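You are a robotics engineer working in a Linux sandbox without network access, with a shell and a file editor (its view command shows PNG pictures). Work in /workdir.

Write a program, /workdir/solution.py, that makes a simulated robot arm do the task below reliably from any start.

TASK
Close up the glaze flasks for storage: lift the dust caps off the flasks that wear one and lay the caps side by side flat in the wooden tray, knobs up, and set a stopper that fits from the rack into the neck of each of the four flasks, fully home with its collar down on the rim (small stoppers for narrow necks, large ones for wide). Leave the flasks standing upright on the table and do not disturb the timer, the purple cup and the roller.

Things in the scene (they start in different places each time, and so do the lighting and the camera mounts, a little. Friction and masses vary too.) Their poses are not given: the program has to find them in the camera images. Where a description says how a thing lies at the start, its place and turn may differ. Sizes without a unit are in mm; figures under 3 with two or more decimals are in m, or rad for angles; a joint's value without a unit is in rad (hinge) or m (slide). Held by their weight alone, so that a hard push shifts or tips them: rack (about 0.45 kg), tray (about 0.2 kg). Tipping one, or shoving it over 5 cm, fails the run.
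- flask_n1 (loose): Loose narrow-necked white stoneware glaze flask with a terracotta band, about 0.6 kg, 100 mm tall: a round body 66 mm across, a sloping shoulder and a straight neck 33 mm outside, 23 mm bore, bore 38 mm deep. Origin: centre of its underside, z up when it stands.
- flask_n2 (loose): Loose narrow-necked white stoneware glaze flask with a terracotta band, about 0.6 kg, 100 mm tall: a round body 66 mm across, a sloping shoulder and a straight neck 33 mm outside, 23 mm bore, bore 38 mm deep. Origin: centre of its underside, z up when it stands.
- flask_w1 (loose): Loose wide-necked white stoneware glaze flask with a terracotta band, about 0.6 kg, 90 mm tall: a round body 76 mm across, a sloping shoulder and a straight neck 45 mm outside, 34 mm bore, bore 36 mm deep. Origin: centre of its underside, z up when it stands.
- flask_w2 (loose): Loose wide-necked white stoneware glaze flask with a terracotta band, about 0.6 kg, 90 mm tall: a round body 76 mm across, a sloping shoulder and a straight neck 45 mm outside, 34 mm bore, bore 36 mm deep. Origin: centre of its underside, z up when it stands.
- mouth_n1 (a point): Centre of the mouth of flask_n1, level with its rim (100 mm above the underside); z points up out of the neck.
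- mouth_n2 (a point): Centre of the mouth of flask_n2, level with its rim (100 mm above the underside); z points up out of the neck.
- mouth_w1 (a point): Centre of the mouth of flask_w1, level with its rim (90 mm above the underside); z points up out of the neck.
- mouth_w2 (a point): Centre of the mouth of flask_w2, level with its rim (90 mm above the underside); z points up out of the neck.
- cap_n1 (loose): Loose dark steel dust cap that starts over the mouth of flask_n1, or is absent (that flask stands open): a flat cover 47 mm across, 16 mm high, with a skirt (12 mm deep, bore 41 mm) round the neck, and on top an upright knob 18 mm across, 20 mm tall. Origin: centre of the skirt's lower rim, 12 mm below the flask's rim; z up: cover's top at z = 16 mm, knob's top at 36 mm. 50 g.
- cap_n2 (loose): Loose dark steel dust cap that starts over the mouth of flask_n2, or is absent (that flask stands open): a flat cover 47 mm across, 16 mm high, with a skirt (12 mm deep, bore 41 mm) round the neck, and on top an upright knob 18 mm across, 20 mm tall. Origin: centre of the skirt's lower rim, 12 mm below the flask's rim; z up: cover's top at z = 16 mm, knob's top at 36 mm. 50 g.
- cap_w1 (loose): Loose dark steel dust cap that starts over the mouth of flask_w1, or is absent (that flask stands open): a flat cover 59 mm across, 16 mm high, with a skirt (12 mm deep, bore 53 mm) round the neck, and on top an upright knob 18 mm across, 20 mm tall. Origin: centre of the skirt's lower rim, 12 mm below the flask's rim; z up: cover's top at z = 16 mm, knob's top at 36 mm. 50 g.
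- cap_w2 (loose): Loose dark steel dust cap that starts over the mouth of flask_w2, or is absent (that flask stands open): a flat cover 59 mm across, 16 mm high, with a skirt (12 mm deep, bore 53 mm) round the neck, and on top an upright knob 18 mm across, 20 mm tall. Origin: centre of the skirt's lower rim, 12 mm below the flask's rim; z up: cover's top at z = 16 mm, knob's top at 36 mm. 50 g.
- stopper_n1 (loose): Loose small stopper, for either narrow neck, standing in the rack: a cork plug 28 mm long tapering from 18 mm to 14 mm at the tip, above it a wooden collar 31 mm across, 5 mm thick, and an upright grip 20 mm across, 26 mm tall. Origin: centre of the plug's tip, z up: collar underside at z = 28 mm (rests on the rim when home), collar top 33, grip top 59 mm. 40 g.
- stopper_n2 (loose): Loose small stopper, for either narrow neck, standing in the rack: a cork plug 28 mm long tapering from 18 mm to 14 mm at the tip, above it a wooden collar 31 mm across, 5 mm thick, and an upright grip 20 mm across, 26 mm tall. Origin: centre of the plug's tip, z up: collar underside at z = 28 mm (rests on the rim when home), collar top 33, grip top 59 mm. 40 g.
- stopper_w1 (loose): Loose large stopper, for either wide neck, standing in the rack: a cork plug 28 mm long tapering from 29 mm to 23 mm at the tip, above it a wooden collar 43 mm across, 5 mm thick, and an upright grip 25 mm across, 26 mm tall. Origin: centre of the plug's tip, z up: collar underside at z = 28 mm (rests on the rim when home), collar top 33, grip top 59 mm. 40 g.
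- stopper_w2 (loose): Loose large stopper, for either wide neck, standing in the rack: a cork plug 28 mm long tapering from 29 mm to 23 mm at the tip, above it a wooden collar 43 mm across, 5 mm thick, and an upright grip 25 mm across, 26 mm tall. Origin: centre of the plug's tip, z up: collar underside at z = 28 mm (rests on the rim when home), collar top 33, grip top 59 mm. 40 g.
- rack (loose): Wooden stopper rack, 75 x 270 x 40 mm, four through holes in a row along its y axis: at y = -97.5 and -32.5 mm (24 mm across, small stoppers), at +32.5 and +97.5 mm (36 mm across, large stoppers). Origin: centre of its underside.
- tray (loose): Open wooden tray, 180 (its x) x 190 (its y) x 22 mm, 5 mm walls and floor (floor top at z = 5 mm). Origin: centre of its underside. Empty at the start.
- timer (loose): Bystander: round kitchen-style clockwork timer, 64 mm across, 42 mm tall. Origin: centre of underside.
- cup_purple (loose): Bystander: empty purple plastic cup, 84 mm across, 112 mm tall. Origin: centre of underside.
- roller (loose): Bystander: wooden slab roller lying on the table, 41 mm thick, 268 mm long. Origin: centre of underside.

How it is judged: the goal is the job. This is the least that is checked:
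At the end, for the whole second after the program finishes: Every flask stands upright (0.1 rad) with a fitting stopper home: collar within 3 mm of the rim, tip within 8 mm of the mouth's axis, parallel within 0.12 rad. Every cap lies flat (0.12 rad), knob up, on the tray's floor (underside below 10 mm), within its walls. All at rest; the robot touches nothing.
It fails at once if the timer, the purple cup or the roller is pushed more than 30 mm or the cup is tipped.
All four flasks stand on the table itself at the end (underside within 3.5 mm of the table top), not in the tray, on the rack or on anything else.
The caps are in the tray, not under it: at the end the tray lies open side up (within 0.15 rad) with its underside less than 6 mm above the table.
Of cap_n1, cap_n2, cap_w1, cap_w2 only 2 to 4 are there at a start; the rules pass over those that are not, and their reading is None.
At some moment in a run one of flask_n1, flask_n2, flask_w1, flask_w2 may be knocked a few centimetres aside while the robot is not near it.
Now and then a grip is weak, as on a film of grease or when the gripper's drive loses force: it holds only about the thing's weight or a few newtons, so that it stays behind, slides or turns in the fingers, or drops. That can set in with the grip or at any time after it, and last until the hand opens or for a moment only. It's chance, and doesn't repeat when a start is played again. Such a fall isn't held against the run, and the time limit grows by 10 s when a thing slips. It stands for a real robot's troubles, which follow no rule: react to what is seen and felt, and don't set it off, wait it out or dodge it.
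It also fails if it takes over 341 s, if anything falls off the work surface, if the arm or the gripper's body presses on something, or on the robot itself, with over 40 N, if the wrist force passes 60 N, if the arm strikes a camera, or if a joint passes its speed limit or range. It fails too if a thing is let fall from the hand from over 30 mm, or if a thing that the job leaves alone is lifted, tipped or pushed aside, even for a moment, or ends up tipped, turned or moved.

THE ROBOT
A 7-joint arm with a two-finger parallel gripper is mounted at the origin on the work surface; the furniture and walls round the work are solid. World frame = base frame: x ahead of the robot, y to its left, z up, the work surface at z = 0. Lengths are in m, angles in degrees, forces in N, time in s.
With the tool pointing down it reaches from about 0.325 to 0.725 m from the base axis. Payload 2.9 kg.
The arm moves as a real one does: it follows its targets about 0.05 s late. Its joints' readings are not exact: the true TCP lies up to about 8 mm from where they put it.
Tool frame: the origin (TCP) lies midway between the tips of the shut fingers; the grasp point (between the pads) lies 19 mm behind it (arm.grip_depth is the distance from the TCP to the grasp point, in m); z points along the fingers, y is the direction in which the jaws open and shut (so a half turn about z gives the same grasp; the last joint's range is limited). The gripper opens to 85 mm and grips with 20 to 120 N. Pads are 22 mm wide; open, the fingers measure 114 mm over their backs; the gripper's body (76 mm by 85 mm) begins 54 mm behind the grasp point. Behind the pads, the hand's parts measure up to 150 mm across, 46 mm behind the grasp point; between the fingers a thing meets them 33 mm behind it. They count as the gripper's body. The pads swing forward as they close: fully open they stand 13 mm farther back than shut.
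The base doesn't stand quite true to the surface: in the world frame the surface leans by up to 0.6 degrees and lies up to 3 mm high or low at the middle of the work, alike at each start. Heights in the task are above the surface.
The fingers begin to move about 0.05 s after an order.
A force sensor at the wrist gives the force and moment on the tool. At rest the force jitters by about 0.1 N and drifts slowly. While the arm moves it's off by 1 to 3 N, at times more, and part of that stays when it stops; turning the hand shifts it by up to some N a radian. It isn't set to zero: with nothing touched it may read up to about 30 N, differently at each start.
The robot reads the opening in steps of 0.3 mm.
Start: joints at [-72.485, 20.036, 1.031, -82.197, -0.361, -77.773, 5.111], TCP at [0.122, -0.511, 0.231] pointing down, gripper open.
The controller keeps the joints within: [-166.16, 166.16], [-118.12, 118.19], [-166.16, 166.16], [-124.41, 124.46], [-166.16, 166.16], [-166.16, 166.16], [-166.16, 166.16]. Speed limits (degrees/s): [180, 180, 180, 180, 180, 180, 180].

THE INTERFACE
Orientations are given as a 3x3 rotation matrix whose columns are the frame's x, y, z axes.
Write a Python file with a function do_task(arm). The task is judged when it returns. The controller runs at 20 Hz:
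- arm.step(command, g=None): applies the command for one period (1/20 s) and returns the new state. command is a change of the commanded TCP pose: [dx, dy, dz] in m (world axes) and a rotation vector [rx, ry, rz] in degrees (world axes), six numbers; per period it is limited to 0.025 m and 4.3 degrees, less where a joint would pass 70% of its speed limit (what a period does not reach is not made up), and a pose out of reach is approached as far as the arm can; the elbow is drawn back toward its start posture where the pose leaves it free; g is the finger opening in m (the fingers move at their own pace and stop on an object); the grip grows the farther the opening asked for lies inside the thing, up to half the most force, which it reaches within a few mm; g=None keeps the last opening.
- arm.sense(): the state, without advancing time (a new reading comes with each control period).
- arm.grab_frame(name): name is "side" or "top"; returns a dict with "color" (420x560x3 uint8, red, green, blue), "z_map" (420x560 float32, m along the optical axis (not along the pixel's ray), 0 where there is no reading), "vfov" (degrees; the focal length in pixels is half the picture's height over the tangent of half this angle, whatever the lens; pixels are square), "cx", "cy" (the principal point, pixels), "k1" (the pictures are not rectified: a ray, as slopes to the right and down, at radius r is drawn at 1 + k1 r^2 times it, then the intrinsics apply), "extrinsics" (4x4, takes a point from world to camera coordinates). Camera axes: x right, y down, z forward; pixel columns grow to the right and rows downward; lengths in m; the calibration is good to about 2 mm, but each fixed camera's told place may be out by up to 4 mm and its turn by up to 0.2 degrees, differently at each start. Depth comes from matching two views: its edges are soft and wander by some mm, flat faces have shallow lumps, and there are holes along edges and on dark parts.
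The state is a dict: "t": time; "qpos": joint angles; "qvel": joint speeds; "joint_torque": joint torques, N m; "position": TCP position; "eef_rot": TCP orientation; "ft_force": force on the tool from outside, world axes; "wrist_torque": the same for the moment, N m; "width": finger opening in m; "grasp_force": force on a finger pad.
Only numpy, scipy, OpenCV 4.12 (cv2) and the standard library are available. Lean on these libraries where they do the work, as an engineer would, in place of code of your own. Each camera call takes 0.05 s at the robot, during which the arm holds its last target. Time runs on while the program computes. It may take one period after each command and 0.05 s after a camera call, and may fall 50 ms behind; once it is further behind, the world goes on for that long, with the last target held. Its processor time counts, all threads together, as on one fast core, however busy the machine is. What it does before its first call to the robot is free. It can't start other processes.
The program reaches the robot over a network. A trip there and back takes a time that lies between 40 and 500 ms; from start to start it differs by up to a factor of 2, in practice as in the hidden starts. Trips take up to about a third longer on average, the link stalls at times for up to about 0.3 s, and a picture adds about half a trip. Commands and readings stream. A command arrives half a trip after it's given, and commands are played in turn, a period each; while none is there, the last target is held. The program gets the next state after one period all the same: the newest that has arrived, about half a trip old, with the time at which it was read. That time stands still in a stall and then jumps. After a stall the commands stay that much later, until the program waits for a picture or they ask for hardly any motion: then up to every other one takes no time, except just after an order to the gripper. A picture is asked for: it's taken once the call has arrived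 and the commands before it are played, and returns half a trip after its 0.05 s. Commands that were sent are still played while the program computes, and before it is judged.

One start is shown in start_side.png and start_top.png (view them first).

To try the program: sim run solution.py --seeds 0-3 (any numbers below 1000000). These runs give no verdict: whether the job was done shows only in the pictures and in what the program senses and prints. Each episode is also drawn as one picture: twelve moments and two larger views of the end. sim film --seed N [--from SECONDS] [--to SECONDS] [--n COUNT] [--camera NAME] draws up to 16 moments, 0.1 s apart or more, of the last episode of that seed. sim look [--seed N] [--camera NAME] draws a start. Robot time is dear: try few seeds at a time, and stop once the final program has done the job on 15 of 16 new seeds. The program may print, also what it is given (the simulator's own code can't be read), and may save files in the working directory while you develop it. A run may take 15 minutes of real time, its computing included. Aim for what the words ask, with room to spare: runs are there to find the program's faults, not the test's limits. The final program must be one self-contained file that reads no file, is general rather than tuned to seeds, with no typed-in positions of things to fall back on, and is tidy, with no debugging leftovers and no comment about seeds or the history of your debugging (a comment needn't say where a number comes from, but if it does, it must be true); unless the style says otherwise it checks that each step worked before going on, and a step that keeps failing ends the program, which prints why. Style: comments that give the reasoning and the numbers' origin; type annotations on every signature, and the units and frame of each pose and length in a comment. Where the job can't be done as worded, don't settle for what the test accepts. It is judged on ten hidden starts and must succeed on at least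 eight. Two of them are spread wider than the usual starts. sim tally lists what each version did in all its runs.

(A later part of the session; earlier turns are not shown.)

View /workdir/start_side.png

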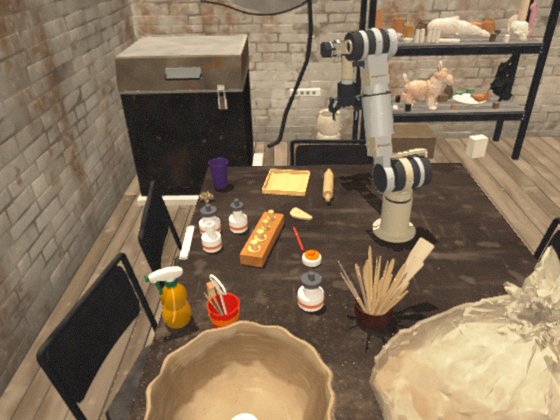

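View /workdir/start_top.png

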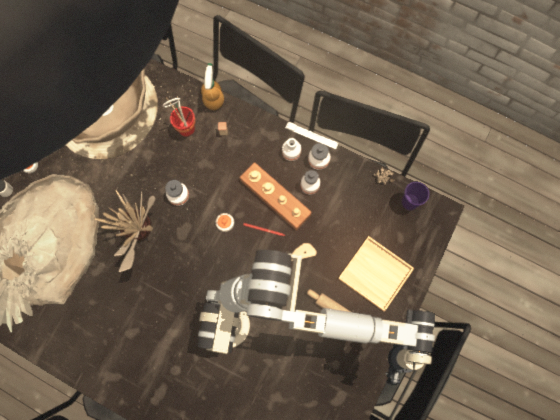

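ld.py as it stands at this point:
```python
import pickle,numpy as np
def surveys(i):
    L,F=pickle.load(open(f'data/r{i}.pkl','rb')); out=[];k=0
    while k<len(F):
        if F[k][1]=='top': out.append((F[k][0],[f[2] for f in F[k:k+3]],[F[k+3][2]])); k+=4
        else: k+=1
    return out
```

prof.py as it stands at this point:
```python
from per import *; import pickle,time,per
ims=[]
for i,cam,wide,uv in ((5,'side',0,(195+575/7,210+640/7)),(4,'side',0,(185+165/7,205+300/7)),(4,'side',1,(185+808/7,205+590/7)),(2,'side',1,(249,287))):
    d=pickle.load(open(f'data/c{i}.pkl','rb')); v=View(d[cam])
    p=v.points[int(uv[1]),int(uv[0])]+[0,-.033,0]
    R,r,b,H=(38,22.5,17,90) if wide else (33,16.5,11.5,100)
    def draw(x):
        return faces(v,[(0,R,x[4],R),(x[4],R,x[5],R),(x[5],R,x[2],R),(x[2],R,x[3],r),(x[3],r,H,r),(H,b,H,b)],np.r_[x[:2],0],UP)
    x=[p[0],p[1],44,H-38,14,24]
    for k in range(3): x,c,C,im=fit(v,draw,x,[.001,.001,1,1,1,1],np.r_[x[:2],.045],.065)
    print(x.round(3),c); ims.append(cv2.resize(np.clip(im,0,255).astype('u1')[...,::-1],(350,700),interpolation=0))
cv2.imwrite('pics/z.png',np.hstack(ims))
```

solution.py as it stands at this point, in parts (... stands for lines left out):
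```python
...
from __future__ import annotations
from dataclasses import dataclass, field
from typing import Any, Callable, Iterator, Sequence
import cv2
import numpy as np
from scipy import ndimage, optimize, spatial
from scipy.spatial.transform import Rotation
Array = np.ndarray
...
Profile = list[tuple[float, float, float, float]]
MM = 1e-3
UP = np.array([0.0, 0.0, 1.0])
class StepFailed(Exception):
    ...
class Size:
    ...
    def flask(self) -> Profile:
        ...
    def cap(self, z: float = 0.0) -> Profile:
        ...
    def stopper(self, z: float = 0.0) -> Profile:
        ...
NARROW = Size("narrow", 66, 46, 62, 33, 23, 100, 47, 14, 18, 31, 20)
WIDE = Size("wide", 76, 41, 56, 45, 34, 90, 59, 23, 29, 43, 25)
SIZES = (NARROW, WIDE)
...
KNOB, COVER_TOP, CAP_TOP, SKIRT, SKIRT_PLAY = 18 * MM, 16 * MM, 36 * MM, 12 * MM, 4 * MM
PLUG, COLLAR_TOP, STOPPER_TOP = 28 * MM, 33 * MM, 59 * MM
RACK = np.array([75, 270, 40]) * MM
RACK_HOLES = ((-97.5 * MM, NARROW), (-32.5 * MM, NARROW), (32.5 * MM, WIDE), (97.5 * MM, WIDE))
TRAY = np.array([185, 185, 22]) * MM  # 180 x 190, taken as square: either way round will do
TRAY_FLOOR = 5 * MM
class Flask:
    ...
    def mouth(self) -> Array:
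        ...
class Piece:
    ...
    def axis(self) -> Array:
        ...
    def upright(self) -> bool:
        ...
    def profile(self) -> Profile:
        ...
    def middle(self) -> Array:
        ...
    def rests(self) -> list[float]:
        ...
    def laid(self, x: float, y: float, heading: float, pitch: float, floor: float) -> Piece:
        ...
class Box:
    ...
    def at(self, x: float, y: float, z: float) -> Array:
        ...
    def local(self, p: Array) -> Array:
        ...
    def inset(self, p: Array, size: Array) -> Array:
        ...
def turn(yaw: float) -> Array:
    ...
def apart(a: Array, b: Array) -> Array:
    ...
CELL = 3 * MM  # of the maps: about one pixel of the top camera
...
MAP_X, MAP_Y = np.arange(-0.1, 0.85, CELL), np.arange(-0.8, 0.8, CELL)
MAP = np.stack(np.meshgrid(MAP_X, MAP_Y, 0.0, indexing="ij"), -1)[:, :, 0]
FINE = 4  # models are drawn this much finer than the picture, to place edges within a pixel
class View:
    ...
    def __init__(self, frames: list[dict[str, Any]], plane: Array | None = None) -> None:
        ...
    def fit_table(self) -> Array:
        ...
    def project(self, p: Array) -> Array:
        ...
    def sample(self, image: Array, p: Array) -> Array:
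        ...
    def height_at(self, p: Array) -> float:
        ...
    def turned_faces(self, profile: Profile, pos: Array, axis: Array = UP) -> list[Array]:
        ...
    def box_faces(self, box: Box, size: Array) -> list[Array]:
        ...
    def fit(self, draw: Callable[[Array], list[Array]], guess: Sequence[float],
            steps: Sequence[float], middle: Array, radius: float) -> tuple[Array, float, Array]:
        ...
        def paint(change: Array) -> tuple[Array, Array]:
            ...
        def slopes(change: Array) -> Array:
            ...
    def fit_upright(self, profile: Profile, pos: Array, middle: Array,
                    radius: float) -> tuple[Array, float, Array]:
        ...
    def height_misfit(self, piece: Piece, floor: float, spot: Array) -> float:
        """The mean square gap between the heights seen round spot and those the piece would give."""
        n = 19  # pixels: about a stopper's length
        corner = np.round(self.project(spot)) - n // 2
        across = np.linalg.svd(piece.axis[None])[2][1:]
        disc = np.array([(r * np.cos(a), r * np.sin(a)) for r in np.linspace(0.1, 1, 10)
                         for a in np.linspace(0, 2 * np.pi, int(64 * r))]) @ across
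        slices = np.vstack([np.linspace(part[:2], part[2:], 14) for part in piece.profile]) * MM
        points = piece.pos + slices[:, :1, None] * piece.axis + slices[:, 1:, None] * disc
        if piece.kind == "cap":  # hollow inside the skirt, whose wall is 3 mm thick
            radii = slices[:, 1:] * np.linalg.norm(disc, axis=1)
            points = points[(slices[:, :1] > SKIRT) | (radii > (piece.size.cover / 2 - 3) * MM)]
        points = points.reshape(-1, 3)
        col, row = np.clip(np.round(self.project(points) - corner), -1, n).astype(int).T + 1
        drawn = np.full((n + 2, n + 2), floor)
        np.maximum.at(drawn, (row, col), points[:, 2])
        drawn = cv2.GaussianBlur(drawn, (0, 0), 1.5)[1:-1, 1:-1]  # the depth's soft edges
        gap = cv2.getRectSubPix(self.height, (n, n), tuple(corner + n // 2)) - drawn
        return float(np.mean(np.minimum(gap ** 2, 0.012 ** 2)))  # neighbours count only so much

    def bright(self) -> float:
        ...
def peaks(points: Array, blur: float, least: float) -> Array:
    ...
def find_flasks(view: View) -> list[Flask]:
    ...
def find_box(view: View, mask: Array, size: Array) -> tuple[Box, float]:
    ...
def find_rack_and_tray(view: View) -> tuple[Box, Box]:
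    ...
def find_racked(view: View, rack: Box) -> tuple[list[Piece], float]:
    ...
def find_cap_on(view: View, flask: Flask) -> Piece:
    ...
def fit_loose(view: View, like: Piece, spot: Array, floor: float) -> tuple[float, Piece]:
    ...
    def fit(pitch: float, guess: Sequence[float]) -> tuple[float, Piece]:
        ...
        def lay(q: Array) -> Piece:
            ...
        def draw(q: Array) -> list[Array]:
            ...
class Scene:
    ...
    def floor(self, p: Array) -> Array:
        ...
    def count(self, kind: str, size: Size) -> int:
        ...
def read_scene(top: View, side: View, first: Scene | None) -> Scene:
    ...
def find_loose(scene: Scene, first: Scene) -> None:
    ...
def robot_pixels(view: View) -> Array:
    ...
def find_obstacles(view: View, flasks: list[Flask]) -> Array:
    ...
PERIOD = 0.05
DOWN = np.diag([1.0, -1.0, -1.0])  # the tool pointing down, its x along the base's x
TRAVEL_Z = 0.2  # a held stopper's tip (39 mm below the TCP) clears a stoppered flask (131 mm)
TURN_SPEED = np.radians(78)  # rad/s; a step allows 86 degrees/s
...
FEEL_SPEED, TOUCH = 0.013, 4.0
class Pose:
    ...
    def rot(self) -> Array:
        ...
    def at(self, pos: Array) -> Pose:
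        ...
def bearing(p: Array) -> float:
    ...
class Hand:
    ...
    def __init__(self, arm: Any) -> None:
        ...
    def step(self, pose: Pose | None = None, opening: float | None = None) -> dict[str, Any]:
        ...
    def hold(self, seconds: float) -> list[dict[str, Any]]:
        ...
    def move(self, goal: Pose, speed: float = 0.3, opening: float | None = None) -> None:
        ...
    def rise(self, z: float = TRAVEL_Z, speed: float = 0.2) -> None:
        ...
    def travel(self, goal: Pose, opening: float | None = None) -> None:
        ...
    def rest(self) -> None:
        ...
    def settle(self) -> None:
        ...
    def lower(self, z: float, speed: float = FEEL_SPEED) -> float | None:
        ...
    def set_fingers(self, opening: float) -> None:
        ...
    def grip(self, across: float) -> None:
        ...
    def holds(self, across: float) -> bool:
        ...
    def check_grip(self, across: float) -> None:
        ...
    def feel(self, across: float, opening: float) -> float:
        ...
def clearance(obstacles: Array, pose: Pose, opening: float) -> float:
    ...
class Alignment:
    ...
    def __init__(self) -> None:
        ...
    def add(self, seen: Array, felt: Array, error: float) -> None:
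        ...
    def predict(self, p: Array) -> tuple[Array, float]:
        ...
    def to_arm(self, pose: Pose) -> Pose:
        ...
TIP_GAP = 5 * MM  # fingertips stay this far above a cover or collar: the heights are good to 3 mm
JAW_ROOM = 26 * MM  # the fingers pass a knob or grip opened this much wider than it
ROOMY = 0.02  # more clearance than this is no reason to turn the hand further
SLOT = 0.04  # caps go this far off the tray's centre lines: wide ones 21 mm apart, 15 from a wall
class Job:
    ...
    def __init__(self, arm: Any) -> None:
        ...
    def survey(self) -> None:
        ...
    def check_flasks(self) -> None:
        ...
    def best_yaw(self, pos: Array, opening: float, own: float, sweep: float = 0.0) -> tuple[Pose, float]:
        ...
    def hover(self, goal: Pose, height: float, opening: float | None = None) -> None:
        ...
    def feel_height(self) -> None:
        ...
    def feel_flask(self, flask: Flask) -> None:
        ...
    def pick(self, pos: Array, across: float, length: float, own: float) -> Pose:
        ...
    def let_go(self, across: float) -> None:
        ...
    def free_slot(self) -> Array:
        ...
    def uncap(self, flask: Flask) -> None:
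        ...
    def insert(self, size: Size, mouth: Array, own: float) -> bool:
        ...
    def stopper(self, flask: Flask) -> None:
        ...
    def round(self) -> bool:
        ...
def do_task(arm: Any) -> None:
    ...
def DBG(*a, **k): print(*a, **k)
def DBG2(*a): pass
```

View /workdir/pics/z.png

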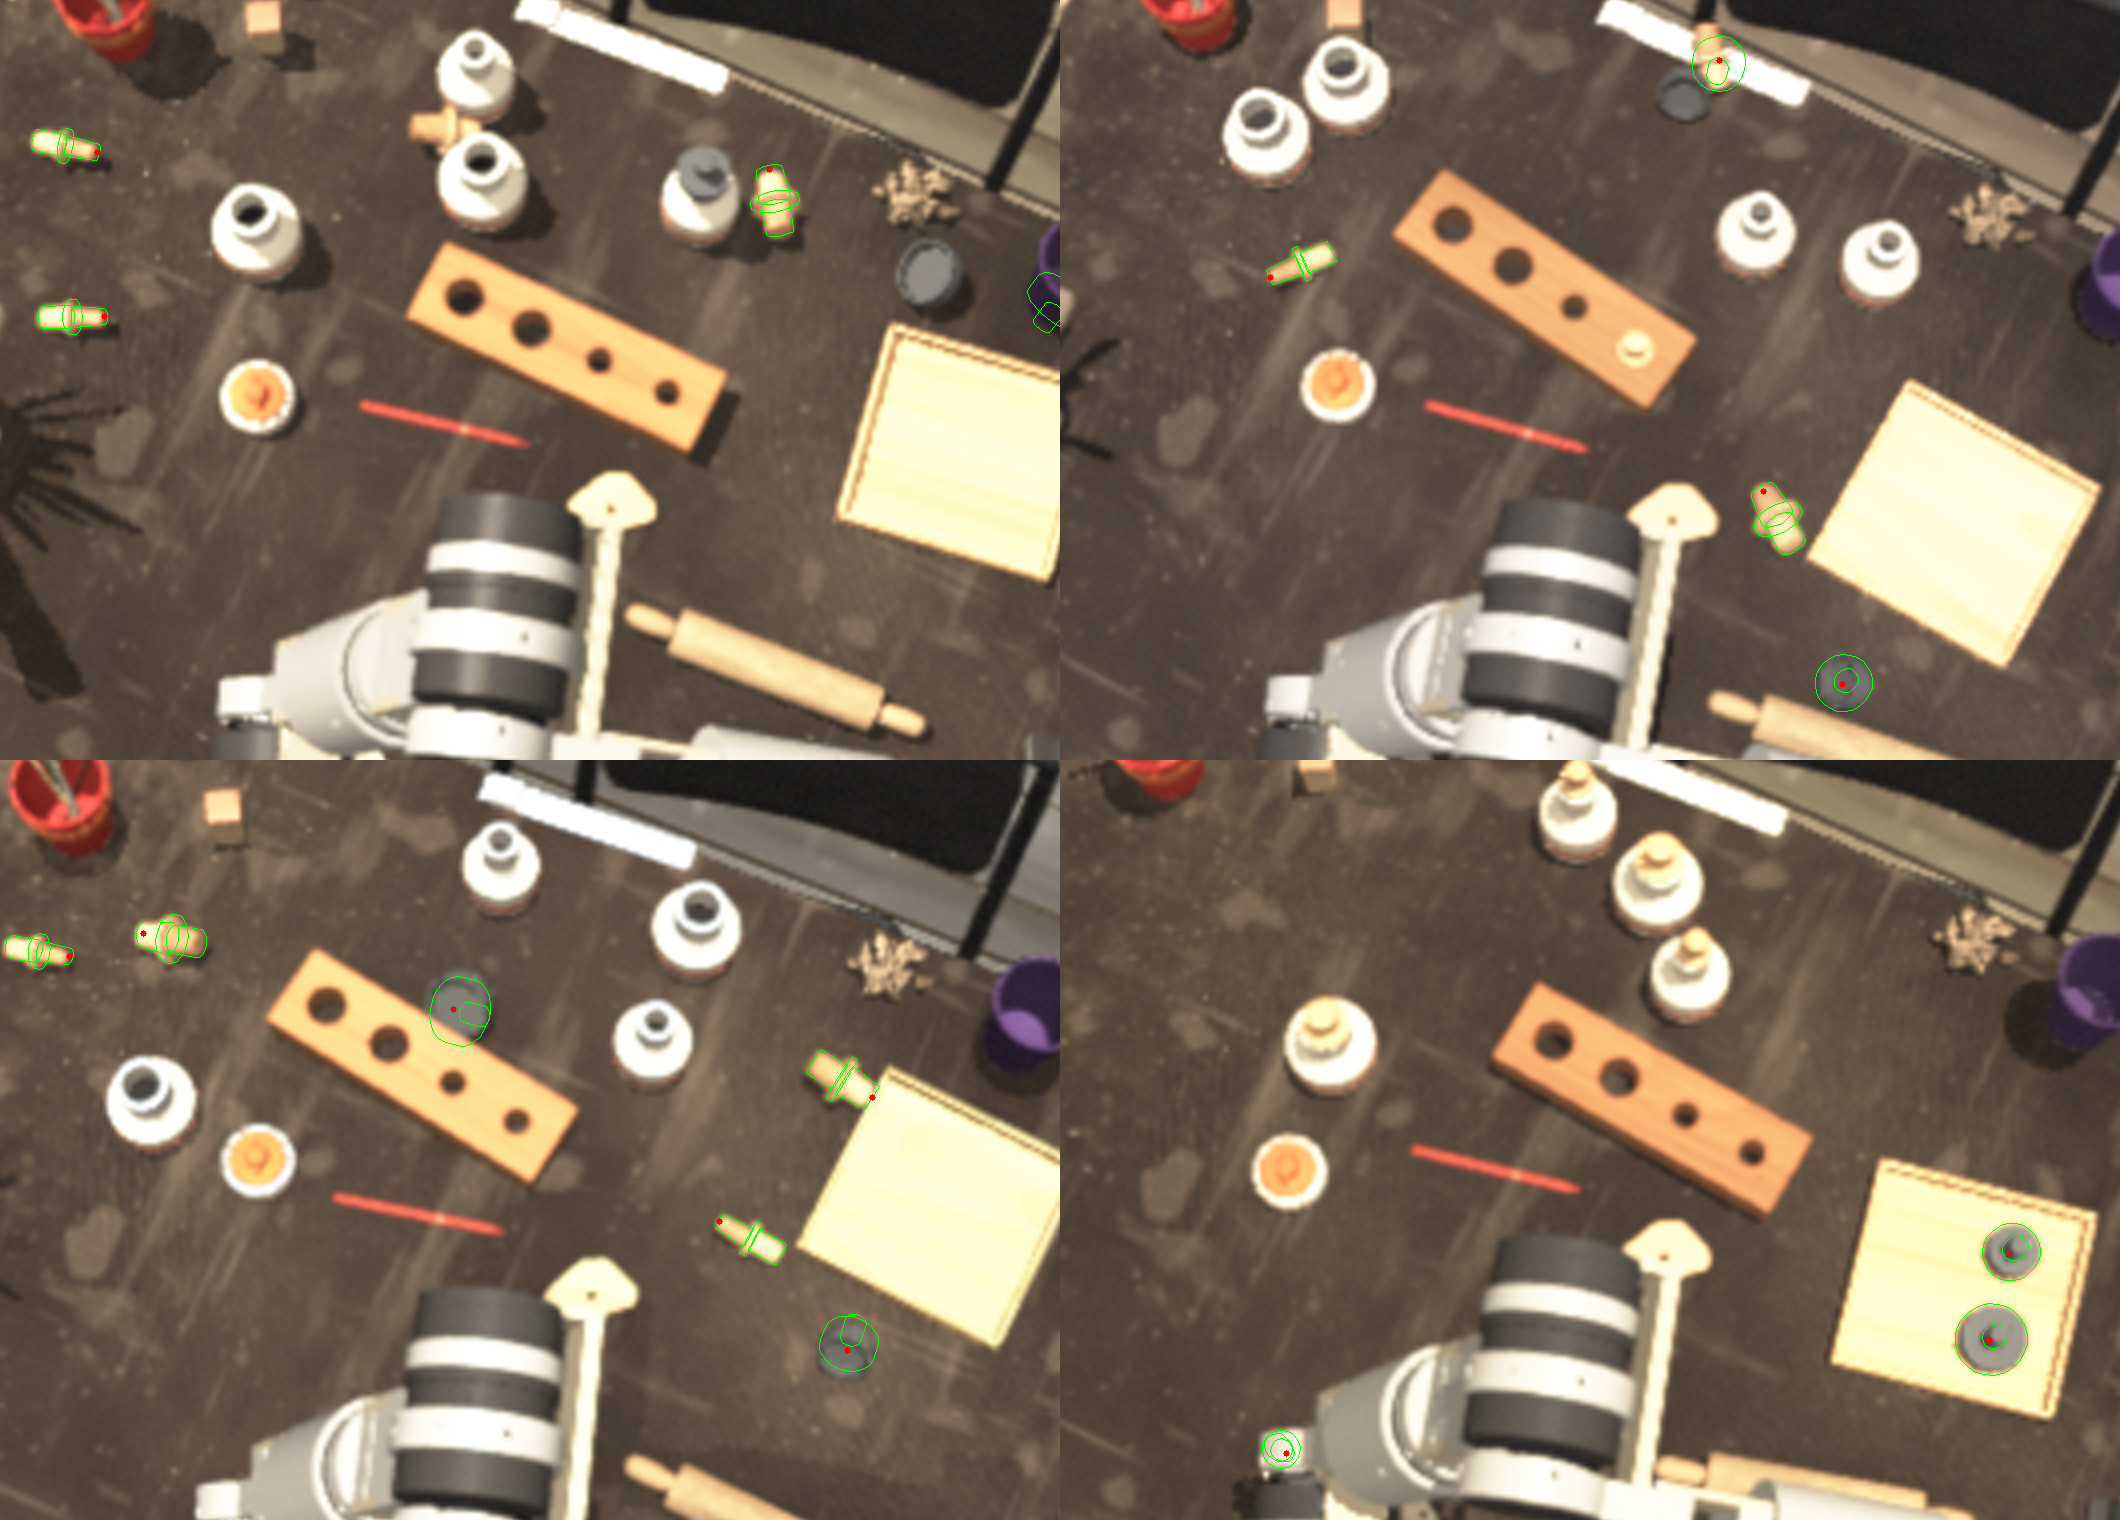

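```bash
cd /workdir; cat > t4.py <<'E'
from ld import *; import sys,time
src=open('solution.py').read().replace("(0, 0), 1.5)[1:-1","(0, 0), SG)[1:-1");SG=1.5
exec(src); np.set_printoptions(precision=1,suppress=True,linewidth=200); cv2.setNumThreads(1)
T=[(4,NARROW,.300,.381,112),(4,NARROW,.44,.464,103),(4,WIDE,.655,-.140,32),(3,NARROW,.393,.268,322),(3,WIDE,.382,-.207,231),(2,NARROW,.43,.448,100),(2,NARROW,.434,-.229,263),(2,WIDE,.595,-.25,258),(2,WIDE,.486,.342,100)]
V={}
for r in (2,3,4):
    S=surveys(r); v=View(S[-1][1]); s=View(S[-1][2]); fl=find_flasks(v)
    d=np.median([s.fit_upright(f.size.flask()+[(f.size.rim,f.size.bore/2)*2],f.pos,f.pos+.05*UP,.06)[0]-f.pos for f in fl],0); V[r]=v,s,d
ims=[]
for r,size,x,y,h in T:
    v,s,d=V[r]; like=Piece('stopper',size,None); mid=np.array([x,y,.015]); print(r,size.name)
    def dr(w,q,e): p=like.laid(*q[:3],e,0); return w.turned_faces(like.profile,p.pos,p.axis)
    for e in sorted(like.rests())[1:-1]:
        q,m,c=v.fit(lambda q:dr(v,q,e),[x,y,np.radians(h)],(MM,MM,.05),mid,.042)
        q2,m2,_=s.fit(lambda u:dr(s,np.r_[u,q[2]],e),q[:2]+d[:2],(MM,MM),mid+d,.042)
        hm=[]
        for SG in (1,1.5,2,2.5,3): hm.append(v.height_misfit(like.laid(*q,e,0),0,mid)*1e6)
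        print('   ',round(np.degrees(e)),round(np.degrees(q[2])),round(m),round(m2),(q2-q[:2]-d[:2])*1e3,np.array(hm))
    ims.append(np.vstack([cv2.resize(cv2.getRectSubPix(w.color,(30,30),tuple(w.project(mid))).astype('u1')[...,::-1],(210,210),interpolation=cv2.INTER_CUBIC) for w in(v,s)]+[cv2.resize(cv2.applyColorMap(np.clip(cv2.getRectSubPix(v.height,(30,30),tuple(v.project(mid)))/.05*255+25,0,255).astype('u1'),cv2.COLORMAP_TURBO),(210,210))]))
r1=np.hstack(ims); ims=[]
for r,x,y in ((4,.65,-.296),(3,.29,-.326),(3,.704,.034),(2,.38,-.338),(2,.536,.079)):
    v,s,d=V[r]; mid=np.array([x,y,.02])
    ims.append(np.vstack([cv2.resize(np.clip(cv2.getRectSubPix(w.color,(30,30),tuple(w.project(mid)))*1.5,0,255).astype('u1')[...,::-1],(210,210),interpolation=cv2.INTER_CUBIC) for w in(v,s)]+[cv2.resize(cv2.applyColorMap(np.clip(cv2.getRectSubPix(v.height,(30,30),tuple(v.project(mid)))/.05*255+25,0,255).astype('u1'),cv2.COLORMAP_TURBO),(210,210))]))
cv2.imwrite('pics/z.png',np.vstack([r1,np.hstack(ims+[ims[0]*0]*4)]))
v=View(surveys(1)[-1][1]); 
for sp in peaks(v.points[(v.height > 0.055) & (v.height < 0.135)],.018,60):
  if apart(sp,np.array([.57,-.03,0]))<.03:
    p,m,c=v.fit_upright(NARROW.flask()+NARROW.stopper(72)[1:],sp,sp+.06*UP,.052); print(sp*1e3,p*1e3,m,c[[7,-1]],v.height_at(p+.131*UP))
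E
OMP_NUM_THREADS=1 python3 t4.py
```

View /workdir/pics/z.png

```text
4 narrow
Traceback (most recent call last):
  File "/workdir/t4.py", line 17, in <module>
    for SG in (1,1.5,2,2.5,3): hm.append(v.height_misfit(like.laid(*q,e,0),0,mid)*1e6)
                                         ~~~~~~~~~~~~~~~^^^^^^^^^^^^^^^^^^^^^^^^^
  File "<string>", line 326, in height_misfit
cv2.error: OpenCV(4.12.0) /io/opencv/modules/imgproc/src/filter.simd.hpp:2998: error: (-213:The function/feature is not implemented) Unsupported combination of source format (=4), and buffer format (=5) in function 'getLinearRowFilter'
```

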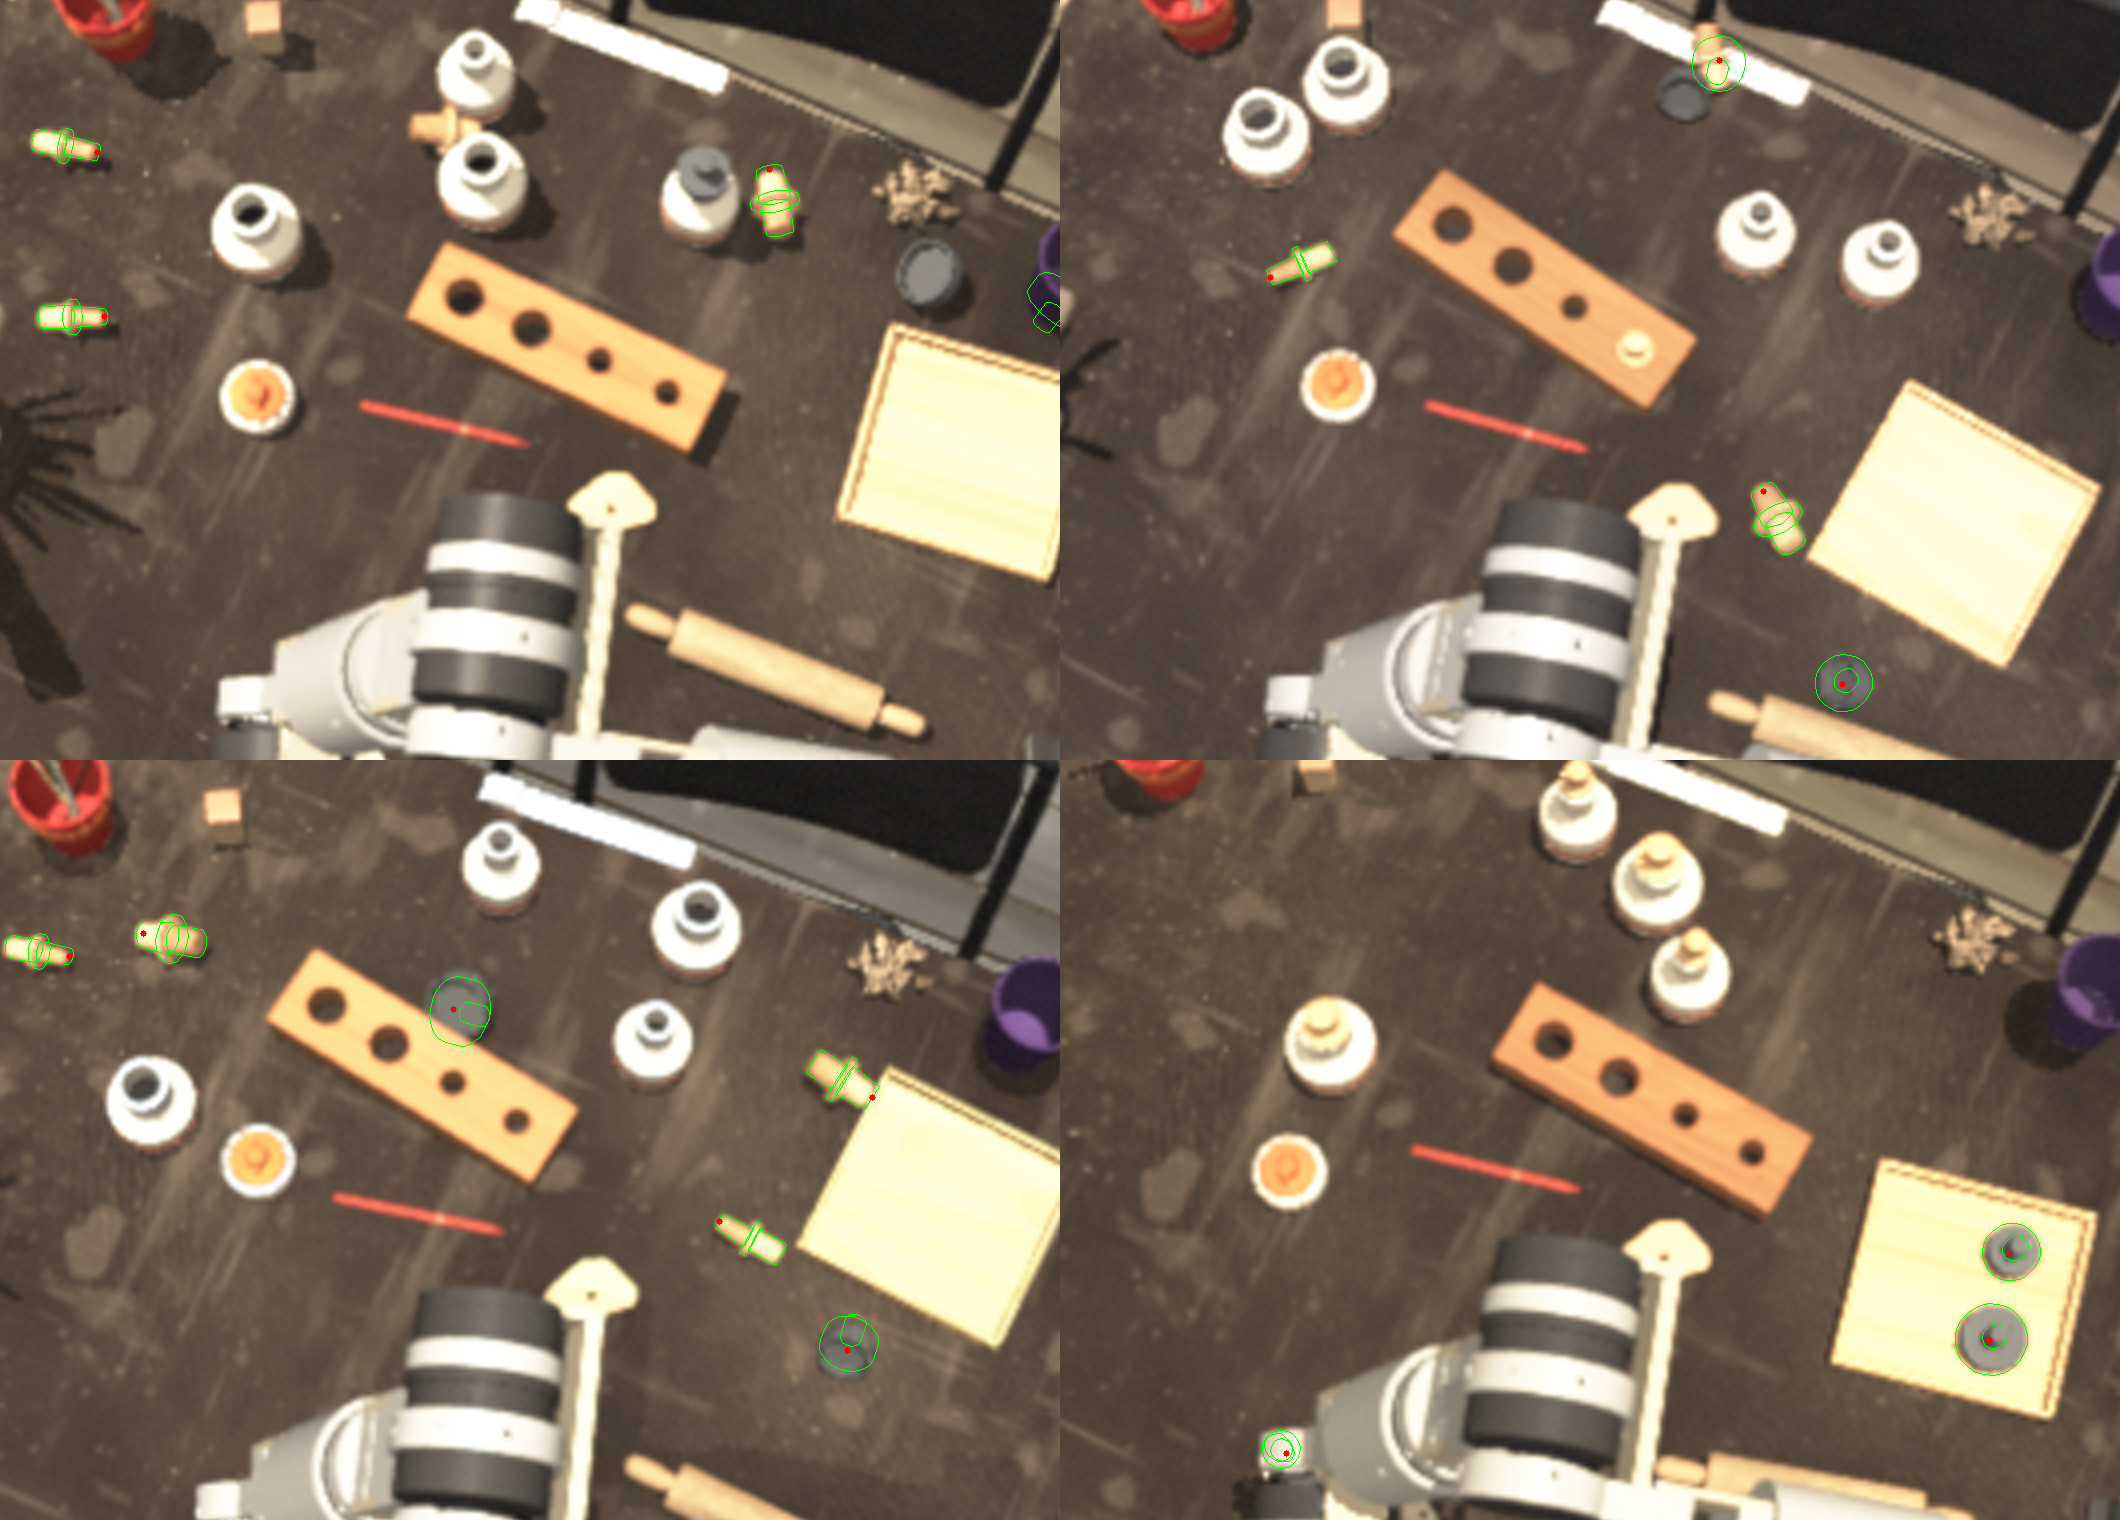

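```bash
cd /workdir; sed -i 's/like.laid(\*q,e,0),0,mid/like.laid(*q,e,0),0.,mid/' t4.py; OMP_NUM_THREADS=1 python3 t4.py
```

View /workdir/pics/z.png

```text
4 narrow
    -12 112 133 83 [-3.1  0.2] [29.3 26.6 25.8 26.7 29.1]
    0 115 133 143 [-2.2 -1.3] [28.  25.1 24.2 25.  27.6]
    17 120 131 218 [ 0.1 -0.6] [30.  28.9 28.1 28.6 30.3]
4 narrow
    -12 99 116 515 [-3.1  4.4] [38.4 37.3 36.  36.2 37.5]
    0 102 116 546 [-3.9  6.6] [38.8 38.2 38.3 39.  40.8]
    17 108 121 576 [-4.2 15. ] [38.6 39.1 40.4 42.5 44.9]
4 wide
    -19 31 306 593 [-12.2  32.2] [42.9 41.9 42.3 45.4 51.3]
    0 33 334 547 [-12.4  34.6] [41.9 40.6 42.5 47.  53.2]
    20 37 346 537 [-18.1  22.3] [53.7 52.9 54.1 56.9 61.3]
3 narrow
    -12 326 161 188 [-1.1 -3.8] [22.2 18.8 18.2 20.1 23.4]
    0 322 156 229 [-3.1  0.2] [22.2 19.4 18.9 20.8 24.2]
    17 316 161 252 [-2.3  9.8] [28.4 26.1 24.7 24.6 26.4]
3 wide
    -19 235 137 406 [  0.7 -34.3] [42.7 43.3 46.1 50.8 57.3]
    0 232 130 396 [  3.5 -36.1] [38.4 36.3 38.4 43.7 51.4]
    20 231 107 408 [  1.9 -22.7] [42.3 40.2 40.6 44.5 51.4]
2 narrow
    -12 99 120 248 [-5.1  4.8] [29.3 24.4 22.  21.6 22.7]
    0 102 124 284 [-5.4  6.2] [27.4 23.  20.9 20.9 22.2]
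    17 107 129 389 [-1.1 -0.9] [32.3 30.4 29.2 28.7 29.1]
2 narrow
    -12 266 84 249 [ 0.6 -7.9] [43.4 43.8 44.9 47.4 50.7]
    0 264 75 254 [ 1.3 -2.5] [44.1 44.7 45.6 47.6 50.7]
    17 259 83 256 [ 0.6 -8.2] [48.7 50.9 52.3 53.4 55.5]
2 wide
    -19 266 265 634 [-0.6 -6.2] [59.6 57.2 55.  54.1 55.2]
    0 260 245 612 [  1.  -13.3] [60.7 56.4 54.  53.4 54.6]
    20 253 250 602 [ 2.2 -3.2] [65.5 62.8 61.4 61.4 62.8]
2 wide
    -19 99 201 116 [-4.7  4.1] [53.2 53.2 53.2 54.6 58.1]
    0 101 217 193 [-2.6 -4.7] [55.2 54.  53.8 55.8 60.1]
    20 112 213 262 [ 0.6 -5.1] [53.2 54.2 56.6 60.4 64.6]
[560. -35.   0.] [569.4 -33.2   0. ] 210.1468150227414 [[258.7 255.8 242. ]
 [263.6 247.4 179.7]] 0.09899679571390152
```

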